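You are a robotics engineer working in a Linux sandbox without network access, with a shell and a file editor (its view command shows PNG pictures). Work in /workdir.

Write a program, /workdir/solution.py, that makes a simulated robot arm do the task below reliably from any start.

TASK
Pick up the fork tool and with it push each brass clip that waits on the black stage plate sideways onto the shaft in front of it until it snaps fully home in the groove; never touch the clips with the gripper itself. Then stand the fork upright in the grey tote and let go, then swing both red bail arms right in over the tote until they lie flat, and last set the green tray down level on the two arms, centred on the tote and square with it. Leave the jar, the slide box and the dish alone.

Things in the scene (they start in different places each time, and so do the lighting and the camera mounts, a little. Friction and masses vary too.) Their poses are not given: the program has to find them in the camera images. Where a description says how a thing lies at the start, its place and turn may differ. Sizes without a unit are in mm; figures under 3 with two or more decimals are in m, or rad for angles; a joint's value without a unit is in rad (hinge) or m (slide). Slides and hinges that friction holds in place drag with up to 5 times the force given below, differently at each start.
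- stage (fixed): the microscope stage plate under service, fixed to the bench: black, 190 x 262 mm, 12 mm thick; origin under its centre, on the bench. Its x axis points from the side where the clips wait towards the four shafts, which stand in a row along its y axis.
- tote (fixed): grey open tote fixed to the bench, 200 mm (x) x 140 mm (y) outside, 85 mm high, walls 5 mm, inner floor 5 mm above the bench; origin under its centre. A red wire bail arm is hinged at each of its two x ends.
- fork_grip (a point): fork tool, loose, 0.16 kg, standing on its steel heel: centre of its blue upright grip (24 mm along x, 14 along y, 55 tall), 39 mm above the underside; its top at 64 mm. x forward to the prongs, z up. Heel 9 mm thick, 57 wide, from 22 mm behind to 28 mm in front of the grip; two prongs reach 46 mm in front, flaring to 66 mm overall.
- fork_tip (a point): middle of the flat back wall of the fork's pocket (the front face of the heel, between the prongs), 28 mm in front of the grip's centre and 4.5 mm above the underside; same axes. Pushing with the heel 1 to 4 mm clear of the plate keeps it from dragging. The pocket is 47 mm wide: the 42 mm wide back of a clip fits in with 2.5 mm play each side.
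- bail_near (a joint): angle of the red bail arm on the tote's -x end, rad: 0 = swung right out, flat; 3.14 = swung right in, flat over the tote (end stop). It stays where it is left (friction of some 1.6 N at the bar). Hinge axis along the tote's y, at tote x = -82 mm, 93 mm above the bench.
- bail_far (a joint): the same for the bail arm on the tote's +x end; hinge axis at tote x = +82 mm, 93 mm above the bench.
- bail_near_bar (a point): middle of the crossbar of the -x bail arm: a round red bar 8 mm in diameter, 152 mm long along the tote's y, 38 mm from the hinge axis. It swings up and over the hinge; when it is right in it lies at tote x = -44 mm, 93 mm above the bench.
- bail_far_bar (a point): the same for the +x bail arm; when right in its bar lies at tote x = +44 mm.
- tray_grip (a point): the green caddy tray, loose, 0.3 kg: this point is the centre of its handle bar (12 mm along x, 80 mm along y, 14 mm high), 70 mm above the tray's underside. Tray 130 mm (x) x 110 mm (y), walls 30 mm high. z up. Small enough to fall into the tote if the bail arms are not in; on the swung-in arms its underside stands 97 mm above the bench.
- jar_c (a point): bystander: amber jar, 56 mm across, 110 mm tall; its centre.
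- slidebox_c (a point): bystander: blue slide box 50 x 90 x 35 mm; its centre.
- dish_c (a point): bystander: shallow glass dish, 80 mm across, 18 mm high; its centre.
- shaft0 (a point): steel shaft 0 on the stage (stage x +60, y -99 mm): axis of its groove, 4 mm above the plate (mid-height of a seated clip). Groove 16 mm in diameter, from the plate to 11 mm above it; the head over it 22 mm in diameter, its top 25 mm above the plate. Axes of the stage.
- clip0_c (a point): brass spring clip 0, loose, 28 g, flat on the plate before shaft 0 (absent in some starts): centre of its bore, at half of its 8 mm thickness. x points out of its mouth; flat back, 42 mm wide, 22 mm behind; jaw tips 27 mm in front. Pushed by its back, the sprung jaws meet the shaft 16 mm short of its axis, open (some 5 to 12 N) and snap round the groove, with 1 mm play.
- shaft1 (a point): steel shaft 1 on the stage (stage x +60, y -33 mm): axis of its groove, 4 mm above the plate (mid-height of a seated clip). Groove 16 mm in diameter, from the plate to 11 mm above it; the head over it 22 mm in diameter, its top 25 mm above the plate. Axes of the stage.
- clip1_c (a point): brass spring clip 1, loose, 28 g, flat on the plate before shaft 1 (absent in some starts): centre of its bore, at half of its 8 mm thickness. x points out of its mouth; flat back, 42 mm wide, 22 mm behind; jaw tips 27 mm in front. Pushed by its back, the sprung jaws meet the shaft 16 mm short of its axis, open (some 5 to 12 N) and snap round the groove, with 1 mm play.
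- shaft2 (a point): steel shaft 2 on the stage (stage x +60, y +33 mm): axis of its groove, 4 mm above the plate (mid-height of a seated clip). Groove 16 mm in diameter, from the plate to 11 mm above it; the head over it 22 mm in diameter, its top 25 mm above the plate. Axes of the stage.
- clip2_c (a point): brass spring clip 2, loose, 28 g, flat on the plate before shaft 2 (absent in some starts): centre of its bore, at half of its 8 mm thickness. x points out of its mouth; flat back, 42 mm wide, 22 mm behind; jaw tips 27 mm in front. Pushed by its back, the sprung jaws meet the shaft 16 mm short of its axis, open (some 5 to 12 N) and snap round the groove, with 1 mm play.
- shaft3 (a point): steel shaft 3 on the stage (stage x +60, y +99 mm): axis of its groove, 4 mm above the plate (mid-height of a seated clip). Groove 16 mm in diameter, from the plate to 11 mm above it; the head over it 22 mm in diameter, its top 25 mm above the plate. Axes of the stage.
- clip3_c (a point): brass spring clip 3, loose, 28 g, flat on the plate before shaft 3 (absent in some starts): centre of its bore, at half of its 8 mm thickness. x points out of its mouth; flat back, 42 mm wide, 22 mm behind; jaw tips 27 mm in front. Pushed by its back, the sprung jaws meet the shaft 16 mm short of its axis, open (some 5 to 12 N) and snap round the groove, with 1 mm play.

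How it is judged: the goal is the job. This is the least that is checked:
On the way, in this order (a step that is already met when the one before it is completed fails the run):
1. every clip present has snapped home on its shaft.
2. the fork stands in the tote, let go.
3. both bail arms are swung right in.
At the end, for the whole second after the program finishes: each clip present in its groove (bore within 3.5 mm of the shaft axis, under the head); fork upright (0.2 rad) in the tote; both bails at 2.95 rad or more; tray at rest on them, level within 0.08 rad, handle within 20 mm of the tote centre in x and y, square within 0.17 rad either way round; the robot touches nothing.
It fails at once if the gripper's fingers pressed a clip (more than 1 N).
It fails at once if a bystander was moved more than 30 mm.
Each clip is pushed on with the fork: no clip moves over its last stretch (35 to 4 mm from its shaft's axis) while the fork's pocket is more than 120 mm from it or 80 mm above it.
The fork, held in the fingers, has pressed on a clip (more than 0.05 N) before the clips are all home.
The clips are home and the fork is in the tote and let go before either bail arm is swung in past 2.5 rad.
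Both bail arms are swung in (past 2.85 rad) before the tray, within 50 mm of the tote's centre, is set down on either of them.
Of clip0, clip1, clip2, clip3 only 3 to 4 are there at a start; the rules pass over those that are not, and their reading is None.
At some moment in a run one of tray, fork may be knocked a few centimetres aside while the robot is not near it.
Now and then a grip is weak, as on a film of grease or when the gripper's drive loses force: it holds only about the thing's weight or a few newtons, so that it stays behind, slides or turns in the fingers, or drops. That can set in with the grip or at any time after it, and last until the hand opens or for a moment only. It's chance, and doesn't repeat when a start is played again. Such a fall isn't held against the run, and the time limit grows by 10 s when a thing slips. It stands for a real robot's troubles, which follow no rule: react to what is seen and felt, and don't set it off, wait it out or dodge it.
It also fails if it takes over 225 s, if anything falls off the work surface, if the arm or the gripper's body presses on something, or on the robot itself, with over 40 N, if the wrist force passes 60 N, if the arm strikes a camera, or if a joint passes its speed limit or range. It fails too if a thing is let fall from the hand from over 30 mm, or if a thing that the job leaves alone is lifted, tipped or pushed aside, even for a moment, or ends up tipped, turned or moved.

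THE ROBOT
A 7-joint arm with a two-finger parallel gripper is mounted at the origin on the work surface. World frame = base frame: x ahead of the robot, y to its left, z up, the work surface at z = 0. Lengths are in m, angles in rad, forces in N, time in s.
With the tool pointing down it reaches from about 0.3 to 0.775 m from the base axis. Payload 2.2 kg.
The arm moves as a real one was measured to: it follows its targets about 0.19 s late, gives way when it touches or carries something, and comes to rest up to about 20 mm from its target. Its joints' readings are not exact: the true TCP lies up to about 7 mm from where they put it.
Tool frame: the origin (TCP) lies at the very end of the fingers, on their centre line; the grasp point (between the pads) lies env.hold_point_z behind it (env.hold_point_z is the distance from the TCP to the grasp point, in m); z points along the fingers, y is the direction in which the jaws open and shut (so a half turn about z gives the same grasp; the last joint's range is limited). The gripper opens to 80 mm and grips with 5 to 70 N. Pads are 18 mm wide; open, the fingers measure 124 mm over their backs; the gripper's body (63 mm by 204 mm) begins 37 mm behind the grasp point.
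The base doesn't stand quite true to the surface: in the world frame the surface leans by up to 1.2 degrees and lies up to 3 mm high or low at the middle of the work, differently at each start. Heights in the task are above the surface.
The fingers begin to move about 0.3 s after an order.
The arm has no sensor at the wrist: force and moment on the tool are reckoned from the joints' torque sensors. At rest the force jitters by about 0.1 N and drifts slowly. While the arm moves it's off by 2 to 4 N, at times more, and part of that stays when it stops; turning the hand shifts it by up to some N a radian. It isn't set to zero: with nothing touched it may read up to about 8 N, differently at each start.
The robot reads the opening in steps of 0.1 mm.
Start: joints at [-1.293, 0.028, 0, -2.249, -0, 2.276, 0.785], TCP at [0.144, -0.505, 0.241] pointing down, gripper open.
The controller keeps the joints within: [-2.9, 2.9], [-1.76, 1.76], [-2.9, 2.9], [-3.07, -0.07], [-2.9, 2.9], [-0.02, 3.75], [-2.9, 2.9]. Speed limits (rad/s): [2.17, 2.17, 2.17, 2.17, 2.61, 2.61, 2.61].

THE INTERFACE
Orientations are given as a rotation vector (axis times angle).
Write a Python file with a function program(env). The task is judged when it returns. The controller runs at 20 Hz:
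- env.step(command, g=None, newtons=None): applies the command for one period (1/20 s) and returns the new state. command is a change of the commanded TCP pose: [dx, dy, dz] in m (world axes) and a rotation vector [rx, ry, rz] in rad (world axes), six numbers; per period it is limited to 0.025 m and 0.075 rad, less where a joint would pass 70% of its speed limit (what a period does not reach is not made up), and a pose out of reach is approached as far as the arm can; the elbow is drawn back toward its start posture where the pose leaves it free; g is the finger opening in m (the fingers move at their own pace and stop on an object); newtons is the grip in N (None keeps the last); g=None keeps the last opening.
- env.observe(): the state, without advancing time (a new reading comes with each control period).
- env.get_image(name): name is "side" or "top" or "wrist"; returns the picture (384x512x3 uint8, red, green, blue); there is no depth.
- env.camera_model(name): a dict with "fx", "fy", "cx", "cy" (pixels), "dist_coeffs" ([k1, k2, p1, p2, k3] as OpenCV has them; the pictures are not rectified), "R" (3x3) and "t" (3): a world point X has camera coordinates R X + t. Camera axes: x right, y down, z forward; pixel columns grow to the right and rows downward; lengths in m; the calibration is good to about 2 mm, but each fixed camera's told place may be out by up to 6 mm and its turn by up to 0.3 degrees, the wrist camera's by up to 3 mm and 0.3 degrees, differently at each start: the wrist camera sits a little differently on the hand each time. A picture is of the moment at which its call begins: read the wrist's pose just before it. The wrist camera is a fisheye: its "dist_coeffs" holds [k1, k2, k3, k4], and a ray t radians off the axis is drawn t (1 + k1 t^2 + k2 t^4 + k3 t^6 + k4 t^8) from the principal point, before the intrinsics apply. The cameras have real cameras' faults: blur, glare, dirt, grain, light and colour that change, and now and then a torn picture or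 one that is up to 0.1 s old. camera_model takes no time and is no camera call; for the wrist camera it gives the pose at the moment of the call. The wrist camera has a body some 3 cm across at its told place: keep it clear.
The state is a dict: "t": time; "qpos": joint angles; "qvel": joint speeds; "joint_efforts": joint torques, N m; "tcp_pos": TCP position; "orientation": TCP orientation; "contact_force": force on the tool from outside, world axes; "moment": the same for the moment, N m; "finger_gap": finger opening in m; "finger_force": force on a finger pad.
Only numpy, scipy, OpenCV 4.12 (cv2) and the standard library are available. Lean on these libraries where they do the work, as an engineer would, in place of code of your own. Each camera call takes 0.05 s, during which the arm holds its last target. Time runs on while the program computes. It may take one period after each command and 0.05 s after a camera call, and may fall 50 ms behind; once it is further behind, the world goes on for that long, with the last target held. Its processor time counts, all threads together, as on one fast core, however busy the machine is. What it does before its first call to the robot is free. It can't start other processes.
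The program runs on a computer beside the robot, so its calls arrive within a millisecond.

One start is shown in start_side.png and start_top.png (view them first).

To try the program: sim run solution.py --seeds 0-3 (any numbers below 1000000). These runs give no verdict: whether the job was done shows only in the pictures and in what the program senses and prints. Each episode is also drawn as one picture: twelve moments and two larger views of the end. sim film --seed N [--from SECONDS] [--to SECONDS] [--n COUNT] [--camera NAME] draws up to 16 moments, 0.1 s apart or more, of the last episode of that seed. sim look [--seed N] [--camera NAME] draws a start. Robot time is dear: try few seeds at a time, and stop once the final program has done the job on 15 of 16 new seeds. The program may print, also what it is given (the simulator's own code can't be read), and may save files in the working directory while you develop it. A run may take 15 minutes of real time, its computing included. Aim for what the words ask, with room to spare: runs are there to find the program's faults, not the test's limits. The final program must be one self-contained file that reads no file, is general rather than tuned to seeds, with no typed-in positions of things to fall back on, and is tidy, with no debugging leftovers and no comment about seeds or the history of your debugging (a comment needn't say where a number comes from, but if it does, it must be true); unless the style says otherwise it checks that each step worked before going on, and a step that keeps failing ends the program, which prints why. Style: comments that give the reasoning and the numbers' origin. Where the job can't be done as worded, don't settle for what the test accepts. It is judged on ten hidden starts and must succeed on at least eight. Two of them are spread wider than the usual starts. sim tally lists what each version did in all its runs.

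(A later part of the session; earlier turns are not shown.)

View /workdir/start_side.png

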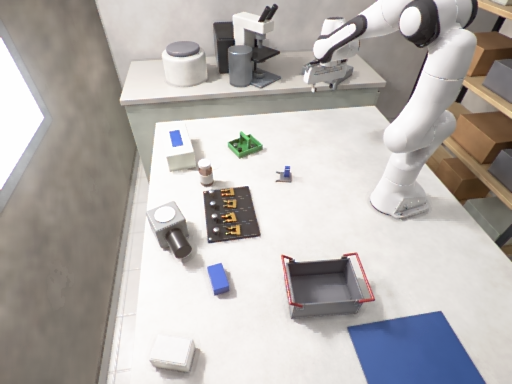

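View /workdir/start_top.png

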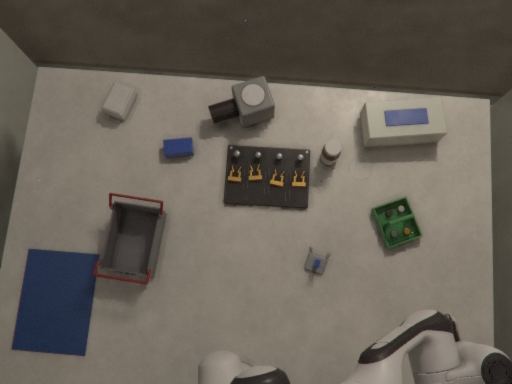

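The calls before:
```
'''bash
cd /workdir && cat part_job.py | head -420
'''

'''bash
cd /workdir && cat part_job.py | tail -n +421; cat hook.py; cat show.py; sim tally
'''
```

```text
from part_vis import *
# ---------------------------------------------------------------- the close look

def measure_stage(view, guess):
    """The stage seen from above. A hard shadow can pass for the plate's edge, so the shafts' heads,
    which are what the clips must meet, have a say in the last step."""
    spread = [.02, .02, .008, .1, .015, .015]
    p, _ = fit([view], lambda p: [(PLATE, guess @ pose(*p), "dark")], np.zeros(6), spread, (14, 8, 4, 2))
    p, share = fit([view], lambda p: [(PLATE, guess @ pose(*p), "dark"), (HEAD_TOPS, guess @ pose(*p), "light")],
                   p, spread, (4, 3, 2, 2))
    if share.min() < .4:
        raise Failure("the stage and its shafts are not to be made out")
    return guess @ pose(*p)


def clip_template(x, y):
    distance = CLIP.distance(np.stack([x, y, np.full_like(x, 7.75)], axis=-1) * MM)
    return against(distance < 0, distance < 5 * MM)


def measure_clip(view, stage, lane):
    """The clip in a lane as (x, y, yaw) on the stage, and how strongly its outline shows."""
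    cell = 1.5 * MM
    plan, points = view.plan("brass", stage @ pose(0, LANES[lane], PLATE_TOP + 8 * MM), .099, .06, cell)
    score, yaws = best_match(plan, clip_template, .036, cell, np.radians(np.arange(-48, 49, 8)))
    points = apply(inv(stage), points)
    score[(np.abs(points[..., 1] - LANES[lane]) > .028) | (np.abs(points[..., 0] - .01) > .06)] = -1
    rough, _ = peak(score, yaws, points)

    def parts(p):
        return [(CLIP, stage @ pose(p[0], p[1], PLATE_TOP, p[2]), "clip")]

    p, share = fit([view], parts, [*rough[:2, 3], yaw_of(rough)], [.004, .004, .15], (3, 2, 2))
    return p, share[0] * contrast([view], parts(p))


def measure_grip(views, guess, spread):
    p, share = fit(views, lambda p: [(GRIP, guess @ pose(*p), "blue")], np.zeros(6), spread)
    return guess @ pose(*p), share[0]


def heel_yaw(views, fork, spread):
    """How far the fork is turned from a pose, by its heel, and the share of the heel's outline seen.
    An edge may be taken for a shadow or a reflection beside it, but those run the same way."""
    p, share = fit(views, lambda p: [(HEEL, fork @ pose(p[0], p[1], 0, p[2]), "light")], np.zeros(3),
                   [MM, MM, spread], (5, 3, 2, 2))
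    return p[2], share[0]


def measure_fork(views, guess):
    """A standing fork: its place by the blue grip, its yaw by the heel."""
    fork, _ = measure_grip(views, guess, [.004, .004, .002, .15, .01, .01])
    return measure_grip(views, fork @ pose(yaw=heel_yaw(views, fork, .15)[0]), [.004, .004, .002, .002, .01, .01])


def measure_held_fork(view, guess):
    """The fork's pose in the tool frame. The pads keep it upright and centred, so it can only lie off
    towards the camera and in height; the grip's top and foot, seen at different slants, give both.
    (The grip's width would too, but it seems to change with the light.)"""
    def held(p):
        return shifted(guess, p)

    p, share = fit([view], lambda p: [(GRIP_ENDS, view.tcp @ held(p), "blue")], np.zeros(3), [.005, .0005, .007], bloom=.01)
    return held(p), share[0]


def spot_fork(view, ground):
    """Where on the ground frame the fork stands, near its origin: a small patch of blue."""
    cell = 2 * MM
    blue, points = view.plan("blue", ground @ pose(z=38 * MM), .12, .12, cell)
    ring = np.zeros((49, 49), np.uint8)
    cv2.circle(ring, (24, 24), 22, 1, 2)
    blue = cv2.blur(np.maximum(blue, 0), (7, 7))
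    score = blue - cv2.dilate(blue, ring)
    i = np.unravel_index(np.argmax(score), score.shape)
    if score[i] < .05:
        return None
    patch = (blue > .5 * blue[i]) & (np.linalg.norm(points - points[i], axis=-1) < .035)
    return apply(inv(ground), points[patch].mean(axis=0))[:2]


def facing(views, fork):
    """Above 0 if the prongs show at the fork's front, below 0 if at its back."""
    return contrast(views, [(PRONGS, fork, "any")]) - contrast(views, [(PRONGS, fork @ pose(yaw=np.pi), "any")])


def bail_pose(tote, end, angle):
    """Frame of the bail arm at the tote's -x (end 0) or +x (end 1) end: x from hinge to bar."""
    return tote @ pose(yaw=np.pi * (1 - end)) @ pose(82 * MM, 0, 93 * MM, pitch=-angle)


def measure_tote(view, guess, angles, rough):
    """The tote's pose and both bail angles, from the red bails; the grey rim's highlights mislead."""
    def parts(p):
        return [(BAIL, bail_pose(guess @ pose(*p[:4]), end, p[4 + end]), "red") for end in (0, 1)]

    if rough:
        fits = [fit([view], parts, [0, 0, 0, 0, a, a], [.015, .015, .005, .1, .4, .4], (12, 8, 4, 2, 2)) for a in (.3, .9)]
        p, share = max(fits, key=lambda f: f[1].sum())
    else:
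        p, share = fit([view], parts, [0, 0, 0, 0, *angles], [.003, .003, .003, .02, .1, .1], (6, 4, 2, 2))
    return guess @ pose(*p[:4]), p[4:], share


def sweep_bails(view, tote):
    """Each bail's angle, searched over its whole swing."""
    trials = np.linspace(0, np.pi, 64)
    return np.array([trials[np.argmax([contrast([view], [(BAIL, bail_pose(tote, end, a), "red")]) for a in trials])]
                     for end in (0, 1)])


def measure_tray(views, guess, spread):
    p, share = fit(views, lambda p: [(TRAY, guess @ pose(*p), "green")], np.zeros(6), spread, (10, 6, 3, 2, 2))
    return guess @ pose(*p), share[0]


def tilt(T, ground):
    return np.arccos(np.clip(T[:3, 2] @ ground[:3, 2], -1, 1))


# ---------------------------------------------------------------- planning a push

TIP = pose(28 * MM)         # underside of the fork at the pocket's back wall
CLIP_BACK = 22 * MM
LINED_UP = 36 * MM          # bore to shaft when the clip has to be in line: jaw tips 27, groove radius 8


def push_path(clip, lane, bias):
    """(x, y, yaw) of the pocket on the stage: behind the clip, on its back, and in line with the shaft.
    The fork stays as straight as it can, as its heel passes close by the other clips; a clip up to
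    0.2 rad askew is squared by the pocket itself. bias shifts the approach sideways."""
    x, y, yaw = clip
    askew = np.clip(yaw, -.2, .2)
    back = pose(x, y, 0, yaw) @ pose(-CLIP_BACK, yaw=-askew)
    # The prongs are 18 mm long and come down 4 mm behind the clip's hindmost corner.
    entry = apply(back, [-(22 + 21 * abs(np.sin(askew))) * MM, bias, 0])
    seat = apply(back, [0, bias, 0])
    ready = max(SHAFT_X - CLIP_BACK - LINED_UP, min(seat[0] + 8 * MM, SHAFT_X - CLIP_BACK - 18 * MM), seat[0] + MM)
    return np.array([[*entry[:2], yaw - askew], [*seat[:2], yaw - askew], [ready, LANES[lane], 0]])


def plan_push(clips, lane):
    """The path with the least sideways bias that keeps the fork off the other clips, and its cost.
    The flared prongs gather a clip that is up to 7 mm off their middle."""
    plans = []
    for bias in np.array([0, 1.5, -1.5, 3, -3]) * MM:
        path = push_path(clips[lane], lane, bias)
        way = np.vstack([np.linspace(a, b, 5) for a, b in zip(path, path[1:])])
        swept = np.vstack([apply(pose(x, y, 0, yaw) @ inv(TIP), HEEL.points[HEEL.points[:, 2] < 8.7 * MM]) for x, y, yaw in way])
        swept[:, 2] = 7.75 * MM
        room = min([CLIP.distance(apply(inv(pose(x, y, 0, yaw)), swept)).min()
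                    for other, (x, y, yaw) in clips.items() if abs(other - lane) == 1], default=1)
        plans.append((abs(bias) + 2 * max(2.5 * MM - room, 0), path))
    return min(plans, key=lambda plan: plan[0])


def is_home(clip, lane):
    # A clip that has not snapped stands 7 mm or more short; seen at a slant, a seated one reads up to
    # 2 mm long and to the side.
    return -2.5 * MM < clip[0] - SHAFT_X < 6 * MM and abs(clip[1] - LANES[lane]) < 5 * MM


# ---------------------------------------------------------------- the job

# The fork is held by its front and back faces, high up. The pads then bear the push squarely, the long
# side of the hand lies along the push, clear of the tote and the jar beside the stage, and the hand's
# body (46 mm above the TCP) stays 9 mm above the tote's rim when the fork stands inside.
FORK_HOLD = 43 * MM
WORKING_TURN = np.pi / 2
TRAY_HOLD = 60 * MM         # the pads (18 mm) then cover the handle bar, 63 to 77 mm up
CAMERA = np.array([.0845, -.0225, -.0942])  # the wrist camera's place in the tool frame, as camera_model has it
TRIES = 5


class Job:
    def __init__(self, env):
        self.env, self.arm = env, Arm(env)
        self.camera_error = np.zeros(3)
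        self.held = None            # pose in the tool frame of what is carried
        self.taken = None           # the same when the fingers closed
        self.clips = {}             # lane: (x, y, yaw) on the stage

    def say(self, text):
        print(f"{self.arm.state['t']:6.1f} s  {text}")

    # ---- looking and moving

    def look(self, camera="wrist"):
        frames = [self.env.get_image(camera)]
        self.arm.state = self.env.observe()
        model, tcp = dict(self.env.camera_model(camera)), self.arm.tcp
        frames += [self.env.get_image(camera) for _ in range(2)]
        if camera != "wrist":
            return View(frames, model, False)
        model["t"] = model["t"] + model["R"] @ tcp[:3, :3] @ self.camera_error
        view = View(frames, model, True, tcp)
        view.screens = [(HAND_SCREEN, tcp)] + [(FINGER, tcp @ pose(yaw=side) @ pose(y=self.arm.gap / 2 + 7 * MM))
                                               for side in (0, np.pi)]
        return view

    def calibrate(self):
        """Corrects the wrist camera's told place by where it sees the open finger pads."""
        view = self.look()
        view.screens = []
        p, share = fit([view], lambda p: [(PADS, view.tcp @ pose(*p), "dark")], PADS_MEAN_FIT, [3 * MM] * 3, (4, 3, 2, 2))
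        if share[0] > .7:
            self.camera_error = p - PADS_MEAN_FIT

    def go(self, goal, speed=.3, tolerance=1 * MM):
        self.arm.move(goal, speed)
        self.arm.settle(tolerance)

    def rise(self, height):
        """Straight up until the TCP is at least this high."""
        lack = height - self.arm.ref[2, 3]
        if lack > 0:
            self.arm.move(shifted(self.arm.ref, [0, 0, lack]), .2)

    def view_from(self, point, height, yaw):
        """A picture with the camera over a point; the empty hand gets there above everything."""
        goal = hand(*point[:2], height, yaw) @ pose(*-CAMERA[:2])
        goal[:2, 3] *= np.clip(np.hypot(*goal[:2, 3]), .33, .7) / np.hypot(*goal[:2, 3])
        self.rise(min(height, .16))
        self.go(goal, tolerance=5 * MM)
        return self.look()

    def reach_down(self, goal):
        """Lowers the open hand round a thing; gives up if the fingers land on something. Moving alone
        shifts the force reading by up to 5 N."""
        arm, integral, zero = self.arm, self.arm.integral.copy(), self.arm.force(4)[2]
        if arm.move(goal, .08, lambda: arm.force()[2] - zero > 12):
            self.relax(integral)
            return False
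        arm.settle()
        return True

    def press(self, direction, distance, newtons, speed=.02):
        """Creeps on until something pushes back; returns whether it did. The force reading has an
        unknown offset that changes when the arm starts off, so it is zeroed once under way."""
        arm, start, zero = self.arm, self.arm.ref, []

        def touched():
            zero.append(arm.force(1))
            return len(zero) > 7 and (np.mean(zero[3:7], axis=0) - arm.force()) @ direction > newtons

        hit = arm.move(shifted(start, direction * distance), speed, touched)
        return hit

    def relax(self, integral):
        """Stops pressing: the reference goes to where the hand is, and the wound-up integral is dropped."""
        self.arm.ref = shifted(self.arm.ref, self.arm.tcp[:3, 3] - self.arm.ref[:3, 3])
        self.arm.integral = integral

    def touch_down(self, distance):
        integral = self.arm.integral.copy()
        hit = self.press(-self.stage[:3, 2], distance, 5)
        self.relax(integral)
        return hit

    def grip(self, width, newtons):
        """Closes the fingers; if they stop at the expected width, watches that they stay there."""
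        arm = self.arm
        arm.fingers(0, newtons)
        gap = arm.gap
        if abs(gap - width) > 2.5 * MM:
            return False

        def watch():
            if abs(arm.gap - gap) > 2 * MM:
                arm.watch = None
                raise Slip(f"the fingers went from {gap / MM:.1f} to {arm.gap / MM:.1f} mm")

        arm.watch = watch
        return True

    def release(self, opening):
        self.arm.watch = self.held = None
        self.arm.fingers(opening)

    def carry(self, goal, speed=.2):
        self.arm.move(goal @ inv(self.held), speed)

    @property
    def carried(self):
        return self.arm.tcp @ self.held

    def let_go_after(self, slip):
        """Stands down what may still hang in the fingers and opens them; returns about where it is."""
        self.say(f"slip: {slip}")
        arm = self.arm
        arm.watch = None
        self.relax(arm.integral / 2)
        arm.wait(.3)
        where = self.carried
        if arm.gap > 5 * MM:
            self.press(np.array([0, 0, -1.]), max(where[2, 3], 0) + .02, 5, .04) and self.relax(arm.integral / 2)
        self.release(.06)
        return where

    # ---- the scene

    def survey(self):
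        self.calibrate()
        top = self.look("top")
        stage, tote = rough_stage(top), rough_tote(top)
        self.tray = rough_tray(top)[0]
        self.fork_place = rough_forks(top)[0][0]

        view = self.view_from(tote[:3, 3], .22, yaw_of(tote) + np.pi / 2)
        self.tote, self.bails, share = measure_tote(view, tote, None, rough=True)
        if share.min() < .5:
            raise Failure("the tote's bail arms are not to be made out")

        view = self.view_from(stage[:3, 3], .16, yaw_of(stage) + WORKING_TURN)
        self.stage = measure_stage(view, stage)
        # The tote stands on the same leaning bench as the stage.
        self.tote[:3, :3] = (self.stage @ pose(yaw=yaw_of(self.tote) - yaw_of(self.stage)))[:3, :3]
        view.screens.append((HEADS, self.stage))
        found = [measure_clip(view, self.stage, lane) for lane in range(4)]
        strengths = np.array([strength for _, strength in found])
        self.clips = {lane: found[lane][0] for lane in range(4) if strengths[lane] > .4 * np.median(strengths)}
        self.say(f"strengths {strengths}")
        self.say(f"clips in lanes {list(self.clips)}, bails at {self.bails.round(2)} rad")

    def on_bench(self, point):
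        """The stage's frame, moved along the bench to lie under a world point."""
        x, y, _ = apply(inv(self.stage), [*point[:2], 0])
        return self.stage @ pose(x, y)

    def hand_room(self, tcp):
        """Distance of the hand's body and camera from the tote and its bail arms."""
        points = [apply(self.tote, TOTE.points)]
        points += [apply(bail_pose(self.tote, end, angle), BAIL.points) for end, angle in enumerate(self.bails)]
        return HAND_BODY.distance(apply(inv(tcp), np.vstack(points))).min() - BAIL.radius

    # ---- the fork

    def find_fork(self):
        """The fork's pose and the picture it was found in: first where it was last known to be, then
        wherever the fixed cameras see a patch of blue."""
        yaw = yaw_of(self.arm.ref)
        for camera in (None, "top", "side"):
            place = rough_forks(self.look(camera))[0][0] if camera else self.fork_place
            view = self.view_from(place, .155, yaw)
            spot = spot_fork(view, self.on_bench(place))
            if spot is None:
                continue
            ground = self.on_bench(place) @ pose(*spot)
            if PLATE.distance(apply(inv(self.stage), ground[:3, 3])) < MM:
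                ground = ground @ pose(z=PLATE_TOP)
            elif TOTE.distance(apply(inv(self.tote), ground[:3, 3] + [0, 0, .04])) < 0:
                ground = ground @ pose(z=5 * MM)
            fits = [measure_grip([view], ground @ pose(yaw=a), [.006, .006, .002, .4, .02, .02])
                    for a in np.arange(4) * np.pi / 4]
            fork, share = max(((T @ pose(yaw=a), share) for T, share in fits for a in (0, np.pi)),
                              key=lambda f: contrast([view], [(GRIP, f[0], "blue"), (HEEL, f[0], "any")]))
            if share > .5:
                self.fork_place = fork[:2, 3]
                return (fork if facing([view], fork) > 0 else fork @ pose(yaw=np.pi)), view
        raise Failure("no upright fork is to be seen")

    def grasp_for(self, fork):
        """The turn of the hand on the fork: the working one if the tote and the last joint allow it."""
        def cost(turn):
            tcp = fork @ hand(z=FORK_HOLD, yaw=turn)
            wrist = abs(unwound(tcp) - np.arctan2(tcp[1, 3], tcp[0, 3]) - np.pi / 4)
            return max(8 * MM - self.hand_room(tcp), 0) + max(wrist - 2.65, 0) + .1 * MM * (turn != WORKING_TURN) * (1 + wrist)

        return min((WORKING_TURN, 0, np.pi, -np.pi / 2), key=cost)

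    def check_fork(self):
        """A picture of the fork in the hand. A little creep is taken into account; a fork that seems
        7 mm from where it was taken (a slide of 7 mm, or a swing of 0.07 rad) raises Slip."""
        view = self.look()
        now, share = measure_held_fork(view, self.taken)
        moved = np.linalg.norm(now[:3, 3] - self.taken[:3, 3])
        if share < .6 or moved > 7 * MM:
            raise Slip(f"the fork has moved {moved / MM:.0f} mm in the fingers" if share >= .6 else "the fork is not in its place")
        self.held[:3, 3] = self.along_sight(now, self.held[2, 3])[:3, 3]
        view.screens += [(GRIP, view.tcp @ self.held), (HEEL, view.tcp @ self.held), (HEADS, self.stage)]
        return view

    @staticmethod
    def along_sight(held, depth):
        """The held fork slid along the camera's line of sight to its foot, to a given depth under the
        TCP. The picture fixes that line well and the depth poorly; touch gives the depth."""
        sight = apply(held, [0, 0, 10 * MM]) + [7 * MM, 0, 0] - CAMERA
        return shifted(held, np.array([sight[0] / sight[2], 0, 1]) * (depth - held[2, 3]))

    def pick_fork(self, any_way=False):
        """Ends with the fork in the hand, just lifted. If it cannot be taken the working way where it
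        stands, it is first moved to a free place."""
        arm = self.arm
        for _ in range(TRIES):
            fork, first = self.find_fork()
            turn = self.grasp_for(fork)
            arm.fingers(.055, wait=False)
            self.go(fork @ hand(z=.105, yaw=turn), tolerance=3 * MM)
            second = self.look()
            fork, share = measure_fork([first, second], fork)
            if share < .4 or facing([first, second], fork) < 0:
                self.say("the second look at the fork does not bear out the first")
                continue
            grasp = self.on_bench(fork[:3, 3])
            grasp = shifted(grasp, fork[:3, 3] - grasp[:3, 3]) @ hand(z=FORK_HOLD, yaw=yaw_of(fork) - yaw_of(grasp) + turn)
            if not (self.reach_down(grasp) and self.grip(24 * MM if abs(np.sin(turn)) > .5 else 14 * MM, 70)):
                self.say("the fingers missed the fork's grip")
                self.release(.06)
                continue
            self.taken, _ = measure_held_fork(self.look(), inv(hand(z=FORK_HOLD, yaw=turn)))
            self.held = self.taken.copy()
            try:
                self.go(shifted(arm.ref, [0, 0, .03]), .1, 3 * MM)
                self.check_fork()
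                if turn == WORKING_TURN or any_way:
                    return
                self.move_fork_to_free_place()
            except Slip as slip:
                self.fork_place = self.let_go_after(slip)[:2, 3]
        raise Failure("the fork could not be picked up")
```

```text

    def travel_with_fork(self, goal):
        """Carries the fork to above a pose, as low as what lies on the way allows: a low fall does no harm."""
        start = self.arm.ref @ self.held
        way = np.linspace(start[:3, 3], goal[:3, 3], 20)
        height = max(start[2, 3], goal[2, 3])
        if np.linalg.norm(way[:, :2] - self.tray[:2, 3], axis=1).min() < .14:
            height = max(height, self.tray[2, 3] + .095)
        if TOTE.distance(apply(inv(self.tote), way)).min() < .14:
            height = max(height, self.tote[2, 3] + .055)
        for T in (start, goal):
            self.carry(shifted(T, [0, 0, height - T[2, 3]]))

    def move_fork_to_free_place(self):
        self.say("moving the fork to where it can be taken the working way")
        places = [self.stage @ pose(-.17, y) for y in np.arange(-.15, .16, .03)]
        place = max(places, key=lambda T: min(self.hand_room(T @ hand(z=FORK_HOLD, yaw=WORKING_TURN)),
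                                              np.linalg.norm(T[:2, 3] - self.tray[:2, 3]) - .12, .08) - .01 * abs(T[1, 3]))
        self.travel_with_fork(place @ pose(z=.03))
        self.carry(place @ pose(z=.012))
        self.touch_down(.03)
        self.release(.055)
        self.fork_place = place[:2, 3]

    # ---- the clips

    def pocket(self, x, y, yaw, clear):
        """World pose of the fork with its pocket at a place on the stage, this far above the plate."""
        return self.stage @ pose(x, y, PLATE_TOP + clear, yaw) @ inv(TIP)

    def pocket_now(self):
        return (inv(self.stage) @ self.carried @ TIP)[:3, 3]

    def look_at_clip(self, lane):
        """Checks the fork and measures a lane's clip; also returns the picture."""
        self.arm.settle()
        view = self.check_fork()
        return measure_clip(view, self.stage, lane)[0], view

    def take_aim(self, lane):
        """Measures fork and clip in one picture, from just behind the clip.
        The joint readings are off by a few mm, differently from place to place. A clip that still lies
        at its known yaw has not been touched, so where it now seems to be shows that error."""
        clip, view = self.look_at_clip(lane)
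        change = clip - self.clips[lane]
        if abs(change[2]) < .06 and np.hypot(*change[:2]) < 8 * MM:
            self.stage = self.stage @ pose(*change[:2])
        else:
            self.clips[lane] = clip
        # Friction can lock the fork a little askew between the pads; the heel shows well on the plate.
        askew, share = heel_yaw([view], view.tcp @ self.held, .06)
        self.say(f"aim {change} askew {askew:.3f} {share:.2f}")
        if share > .5:
            self.held, self.taken = self.held @ pose(yaw=askew), self.taken @ pose(yaw=askew)

    def push_clip(self, lane):
        arm = self.arm
        over, clear = 13 * MM, 2 * MM       # 5 mm above the clips; the height for pushing
        entry = plan_push(self.clips, lane)[1][0]
        self.travel_with_fork(self.pocket(*entry, over))
        self.carry(self.pocket(*entry, over))
        self.take_aim(lane)
        if is_home(self.clips[lane], lane):
            return
        entry, seat, ready = plan_push(self.clips, lane)[1]

        # The push wants the height to about 1 mm, so the plate is felt for.
        self.carry(self.pocket(*entry, over), .05)
        if not self.touch_down(.03):
            raise Slip("the fork does not reach the plate")
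        felt = self.pocket_now()[2] - PLATE_TOP
        self.say(f"plate felt at {felt / MM:.1f}")
        if felt > 6 * MM:
            raise Slip(f"the fork met something {felt / MM:.0f} mm above the plate")
        self.held = self.along_sight(self.held, self.held[2, 3] + felt)
        self.carry(self.pocket(*entry, clear), .03)
        arm.settle()
        self.carry(self.pocket(*seat, clear), .03)
        self.carry(self.pocket(*ready, clear), .025)

        # The jaws only gather a shaft within some 5 mm of their middle: see that the clip has come along.
        (x, y, yaw), _ = self.look_at_clip(lane)
        tip = self.pocket_now()
        ahead, aside = x - CLIP_BACK - tip[0], y - tip[1]
        self.say(f"ready {ahead / MM:.1f} {aside / MM:.1f} {yaw:.2f} off lane {(y - LANES[lane]) / MM:.1f}")
        if abs(ahead) < 4.5 * MM and abs(aside) < 7 * MM and abs(yaw) < .15:
            # More than the pocket's play to one side can only be an error in where the fork is taken to be.
            line = LANES[lane] - (aside - np.clip(aside, -2 * MM, 2 * MM))
            self.carry(self.pocket(tip[0] + 3 * MM, line, 0, clear), .02)
            self.snap(SHAFT_X - CLIP_BACK, line, clear)
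        # Back out until the prongs are off the clip.
        x, y, _ = self.pocket_now()
        self.carry(self.pocket(x - .02, y, 0, clear), .06)
        self.carry(self.pocket(x - .02, y, 0, over), .06)
        self.clips[lane], _ = self.look_at_clip(lane)

    def snap(self, home, line, clear):
        """Pushes until the clip is against the shaft. The arm gives about 1 mm a newton, so the
        reference runs well past the end; the measured place and force decide when to stop."""
        arm, integral, forces = self.arm, self.arm.integral.copy(), []

        def done():
            forces.append(-arm.force() @ self.stage[:3, 0])
            push, short = forces[-1] - np.mean(forces[:8]), home - self.pocket_now()[0]
            # Snapping takes up to 12 N; twice that is a jam.
            return short < -5 * MM or (short < 3 * MM and push > 10) or push > 24

        arm.move(self.pocket(home + .03, line, 0, clear) @ inv(self.held), .02, done)
        self.say(f"snap peak {max(forces) - np.mean(forces[:8]):.1f} short {(home - self.pocket_now()[0]) / MM:.1f}")
        self.relax(integral)

    def seat_clips(self):
        pushes = dict.fromkeys(self.clips, 0)
        for _ in range(len(self.clips) + 2 * TRIES):
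            waiting = [lane for lane, clip in self.clips.items() if not is_home(clip, lane)]
            if not waiting:
                return
            if self.held is None:
                self.pick_fork()
            here = self.pocket_now()[1]
            lane = min(waiting, key=lambda lane: plan_push(self.clips, lane)[0] + .002 * (LANES[lane] + abs(LANES[lane] - here) / 2))
            if pushes[lane] == 3:
                break
            try:
                self.push_clip(lane)
                pushes[lane] += 1
                x, y, _ = self.clips[lane]
                self.say(f"clip {lane} lies {np.hypot(x - SHAFT_X, y - LANES[lane]) / MM:.1f} mm from its shaft's axis")
            except Slip as slip:
                self.fork_place = self.let_go_after(slip)[:2, 3]
        raise Failure(f"clip {lane} will not go home")

    # ---- the tote

    def fork_into_tote(self):
        """Over the long wall, between the bail arms. The hand lies across the tote, a little short of
        the middle, which keeps the camera from the far bail."""
        arm = self.arm
        local = apply(inv(self.tote), self.carried[:3, 3])
        self.carry(shifted(arm.ref @ self.held, [0, 0, .105 - local[2]]))

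        def over(y, z):
            return self.tote @ hand(-.02, y, z + FORK_HOLD)

        # The heel's middle is 12 mm ahead of the grip.
        middle = -apply(inv(self.tote) @ over(0, 0) @ self.held, [12 * MM, 0, 0])[1]
        arm.move(over(np.sign(local[1]) * .14, .105), .25)
        self.go(over(middle, .105), .25, 3 * MM)
        self.check_fork()
        arm.move(over(middle, .02), .12)
        if not self.touch_down(.035):
            raise Slip("the fork does not reach the tote's floor")
        self.say(f"floor felt at {apply(inv(self.tote), self.carried[:3, 3])[2] / MM:.1f}")
        self.fork_place = self.carried[:2, 3]
        self.release(.05)

    def stow_fork(self):
        for _ in range(TRIES):
            if self.held is None:
                self.pick_fork(any_way=True)
            try:
                self.fork_into_tote()
            except Slip as slip:
                self.fork_place = self.let_go_after(slip)[:2, 3]
            self.rise(.18)
            fork, _ = self.find_fork()
            x, y, z = apply(inv(self.tote), fork[:3, 3])
            if abs(x) < .095 and abs(y) < .065:
                if z > .015 or tilt(fork, self.tote) > .15:
                    raise Failure("the fork leans in the tote, where the hand cannot reach it")
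                self.say("the fork stands in the tote")
                return
        raise Failure("the fork could not be put into the tote")

    def look_at_bails(self):
        self.rise(.18)
        view = self.view_from(self.tote[:3, 3], .2, yaw_of(self.tote) + np.pi / 2)
        self.tote, self.bails, share = measure_tote(view, self.tote, sweep_bails(view, self.tote), rough=False)
        if share.min() < .4:
            raise Failure("the tote's bail arms are not to be made out")
        self.say(f"bails at {self.bails.round(2)} rad")

    def swing_bail(self, end):
        """Takes the bar lightly, so that it can turn between the pads, and leads it round the hinge."""
        arm = self.arm

        def at_bar(angle, depth):
            x, _, z = apply(inv(self.tote) @ bail_pose(self.tote, end, angle), [38 * MM, 0, 0])
            return self.tote @ hand(x, 0, z - depth, np.pi / 2)

        arm.fingers(.024, wait=False)
        self.go(at_bar(self.bails[end], -.04), tolerance=2 * MM)
        self.tote, self.bails, _ = measure_tote(self.look(), self.tote, self.bails, rough=False)
        start = np.clip(self.bails[end], 0, np.pi)
        # The bar goes mid-pad, unless the inner finger would then land on the tote's rim, 8 mm under the hinge.
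        depth = 9 * MM if start > 1 else min(9 * MM, (5 + 38 * np.sin(start)) * MM)
        if not self.reach_down(at_bar(start, depth)):
            return
        arm.fingers(0, 15)
        self.say(f"bar gap {arm.gap / MM:.1f} angle {start:.2f}")
        if arm.gap > 5 * MM:
            integral = arm.integral.copy()
            # The bar rolls towards the fingertips as it rises, so the hand sinks a little on the way.
            angles = np.arange(start, np.pi, .9 * DT)
            arm.follow([at_bar(a, depth + min(a - start, 1) * (12 * MM - depth)) for a in angles], soft=True)
            zero = arm.force(10)[2]
            arm.move(at_bar(np.pi, .03), .03, lambda: arm.force()[2] - zero > 10, soft=True)
            self.say(f"bail end {apply(inv(self.tote), arm.tcp[:3, 3]) / MM} gap {arm.gap / MM:.1f}")
            self.relax(integral)
            self.bails[end] = np.pi
        arm.fingers(.024)

    def close_bails(self):
        self.look_at_bails()
        for _ in range(TRIES):
            # The pictures give the angle to about 0.05 rad; flat is 3.14.
            for end in np.flatnonzero(self.bails < 3.02):
                self.rise(.17)
                self.swing_bail(end)
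            self.look_at_bails()
            if self.bails.min() >= 3.02:
                return
        raise Failure("the bail arms will not lie flat")

    # ---- the tray

    def find_tray(self, place):
        """The tray's pose, on the bench or on the bail arms, and the picture it was found in."""
        for camera in (None, "top", "side"):
            if camera:
                place = rough_tray(self.look(camera))[0][:2, 3]
            on_tote = np.linalg.norm(place - self.tote[:2, 3]) < .2
            view = self.view_from(place, .26 if on_tote else .18, yaw_of(self.arm.ref))
            fits = []
            for height in (0, 97 * MM)[:1 + on_tote]:
                ground = self.on_bench(place) @ pose(z=height)
                green, points = view.plan("green", ground @ pose(z=25 * MM), .2, .2, CELL)
                score, yaws = best_match(np.maximum(green, 0), tray_template, .11, CELL, np.radians(np.arange(0, 90, 6)))
                rough, _ = peak(score, yaws, apply(inv(ground), points))
                # The sides differ little, so both ways round are tried.
                fits += [measure_tray([view], ground @ rough @ pose(yaw=a), [.01, .01, .006, .15, .05, .05]) for a in (0, np.pi / 2)]
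            tray, share = max(fits, key=lambda f: f[1])
            if share > .6:
                return tray, view
        raise Failure("the tray is not to be seen")

    def check_tray(self):
        """Measures how the tray hangs; raises Slip if it is not about as it was taken."""
        self.arm.settle(3 * MM)
        view = self.look()
        nominal = view.tcp @ self.taken
        tray, share = measure_tray([view], nominal, [.002, .006, .006, .02, .02, .1])
        moved = np.linalg.norm(tray[:3, 3] - nominal[:3, 3])
        self.held[:3, 3] = apply(inv(view.tcp), tray[:3, 3])
        self.say(f"tray check {difference(tray, nominal).round(4)} {share:.2f}")
        if share < .45 or moved > 10 * MM or tilt(tray, nominal) > .08:
            raise Slip(f"the tray has moved {moved / MM:.0f} mm and turned {tilt(tray, nominal):.2f} rad")

    def move_tray(self, tray, first):
        arm = self.arm
        if np.cos(yaw_of(tray) - yaw_of(self.tote)) < 0:
            tray = tray @ pose(yaw=np.pi)
        arm.fingers(.05, wait=False)
        self.go(tray @ hand(z=.115, yaw=np.pi / 2), tolerance=3 * MM)
        tray, share = measure_tray([first, self.look()], tray, [.004, .004, .003, .05, .01, .01])
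        if share < .5:
            self.say("the tray has moved since the first look")
            return
        grasp = hand(z=TRAY_HOLD, yaw=np.pi / 2)
        if not (self.reach_down(tray @ grasp) and self.grip(12 * MM, 70)):
            self.say("the fingers missed the tray's handle")
            return self.release(.05)
        self.held, self.taken = inv(grasp), inv(grasp)

        def at(x, y, z):
            return self.tote @ pose(x, y, z)

        x, y, z = apply(inv(self.tote), tray[:3, 3])
        self.carry(shifted(tray, [0, 0, .025]), .1)
        self.check_tray()
        if z < .05:
            # Low over the free bench on the robot's side of the stage, away from the jar and the dish;
            # then up beside the tote, 20 mm above the bail arms.
            beside = at(-.03, np.sign(y) * .165, .045)
            near = min(-.19, apply(inv(self.stage), tray[:3, 3])[0])
            for T in (shifted(tray, [0, 0, .045]), beside):
                back = min(near - apply(inv(self.stage), T[:3, 3])[0], 0)
                self.carry(shifted(T, back * self.stage[:3, 0]), .25)
            self.carry(shifted(arm.ref @ self.held, [0, 0, .075]))
            self.check_tray()
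        self.carry(at(0, 0, .117))
        self.check_tray()
        self.carry(at(0, 0, .11), .05)
        if not self.touch_down(.03):
            raise Slip("the tray does not come to rest on the bail arms")
        self.say(f"arms felt at {apply(inv(self.tote), self.carried[:3, 3]) / MM}")
        self.tray = self.carried
        self.release(.05)

    def place_tray(self):
        self.tray = rough_tray(self.look("top"))[0]
        for attempt in range(TRIES + 1):
            self.rise(self.tray[2, 3] + .12)
            self.tray, view = self.find_tray(self.tray[:2, 3])
            local = inv(self.tote) @ self.tray
            x, y, z = local[:3, 3]
            askew = abs(wrap(2 * yaw_of(local)) / 2)
            # Within 60% of what the task allows, to leave room for the error of the measurement.
            if max(abs(x), abs(y)) < .012 and abs(z - .097) < .008 and askew < .1 and tilt(self.tray, self.tote) < .05:
                self.say(f"the tray rests on the bail arms, {np.hypot(x, y) / MM:.1f} mm off centre and {askew:.2f} rad askew")
                return
            if attempt < TRIES:
                try:
                    self.move_tray(self.tray, view)
                except Slip as slip:
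                    self.tray = self.let_go_after(slip)
        raise Failure("the tray could not be set on the bail arms")


def tray_template(x, y):
    return against(block(x, y, 60, 60), block(x, y, 80, 80))


def program(env):
    job = Job(env)
    try:
        job.survey()
        job.seat_clips()
        job.stow_fork()
        job.close_bails()
        job.place_tray()
        job.say("done")
    except Failure as failure:
        job.say(f"stopped: {failure}")

# ---- development wrapper: records views, fits and states
import pickle as _pk, traceback as _tb, sys as _sys
_REC=dict(fits=[],log=[],views=[],misc=[])
_fit=fit
def fit(views,parts,start,spread,*a,**k):
    p,q=_fit(views,parts,start,spread,*a,**k)
    names={id(v):n for n,v in globals().items() if isinstance(v,(Shape,Rods,Discs))}
    _REC['fits'].append((_sys._getframe(1).f_code.co_name,[getattr(v,'n',-1) for v in views],[(names[id(s)],T,c) for s,T,c in parts(p)],p,q))
    return p,q
_View=View
class View(_View):
    def __init__(s,frames,model,fisheye,tcp=None):
        _View.__init__(s,frames,model,fisheye,tcp);s.n=len(_REC['views']);_REC['views'].append([frames,model,fisheye,tcp,s,_REC['log'][-1][0]['t'] if _REC['log'] else 0])
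_step=Arm.step
def _s(self,*a,**k):
    try:_step(self,*a,**k)
    finally:_REC['log'].append((self.state,self.ref,self.command,self.integral))
Arm.step=_s
_program=program
def program(env):
    np.set_printoptions(precision=4,suppress=True,linewidth=170)
    key=int(abs(env.camera_model('top')['t'][0])*1e7);print('key',key)
    try:_program(env)
    except Exception:_tb.print_exc(file=_sys.stdout)
    finally:
        names={id(v):n for n,v in globals().items() if isinstance(v,(Shape,Rods,Discs))}
        for v in _REC['views']: v[4]=[(names[id(s)],T) for s,T in v[4].screens]
        for i in range(0,len(_REC['views']),25):
            _pk.dump([np.maximum(np.minimum(a,b),np.minimum(np.maximum(a,b),c)) for (a,b,c),*_ in _REC['views'][i:i+25]],open(f'd/im_{key}_{i}.pkl','wb'))
        for v in _REC['views']: v[0]=None
        _pk.dump(_REC,open(f'd/run_{key}.pkl','wb'))
        for v in _REC.values(): v.clear()
import sys,pickle,solution as S,numpy as np,cv2
from dbg import *
np.set_printoptions(precision=4,suppress=True,linewidth=170)
def load(key):
    R=pickle.load(open(f'd/run_{key}.pkl','rb'));V=[]
    if R['views'][0][0] is None: I=sum([pickle.load(open(f'd/im_{key}_{i}.pkl','rb')) for i in range(0,len(R['views']),25)],[])
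    for f,m,fe,tcp,sc,t in R['views']:
        f=f or [I[len(V)]]*3
        v=S.View(f,m,fe,tcp);v.screens=[(getattr(S,n),T) for n,T in sc];v.time=t;V.append(v)
    return R,V
if __name__=='__main__':
    R,V=load(sys.argv[1])
    if len(sys.argv)==2:
        for i,(n,vs,parts,p,q) in enumerate(R['fits']): print(i,'%.1f'%V[vs[-1]].time,n,vs,p,q.round(2))
    else:
        ims=[]
        for i in map(int,sys.argv[2:]):
            n,vs,parts,p,q=R['fits'][i];im=overlay(V[vs[-1]],[(getattr(S,a),T,c) for a,T,c in parts],S.edges,z=500)
            cv2.putText(im,f'{i} {n} {V[vs[-1]].time:.1f}',(5,18),0,.6,(0,120,255),2);ims.append(im)
        cv2.imwrite('m.png',grid(ims,4))
version 1, probe0.py: 1 runs, on seeds 0; peak wrist force 0 N, highest fall 0 mm, largest shift of a thing to be left alone 0 mm
version 2, probe1.py: 1 runs, on seeds 0; peak wrist force 2 N, highest fall 0 mm, largest shift of a thing to be left alone 0 mm
version 3, probe2.py: 16 runs, on seeds 0-15; peak wrist force 0 N, highest fall 0 mm, largest shift of a thing to be left alone 0 mm
version 4, dev.py: 1 runs, on seeds 0; peak wrist force 9 N, highest fall 0 mm, largest shift of a thing to be left alone 0 mm
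version 5, dev.py: 1 runs, on seeds 0; peak wrist force 10 N, highest fall 0 mm, largest shift of a thing to be left alone 0 mm
version 6, dev.py: 1 runs, on seeds 0; peak wrist force 22 N, highest fall 0 mm, largest shift of a thing to be left alone 0 mm
version 7, dev.py: 4 runs, on seeds 1-4; peak wrist force 24 N, highest fall 0 mm, largest shift of a thing to be left alone 0 mm
version 8, dev.py: 4 runs, on seeds 3,5,7,13; peak wrist force 27 N, highest fall 0 mm, largest shift of a thing to be left alone 0 mm
The program as it stands hasn't run.
```

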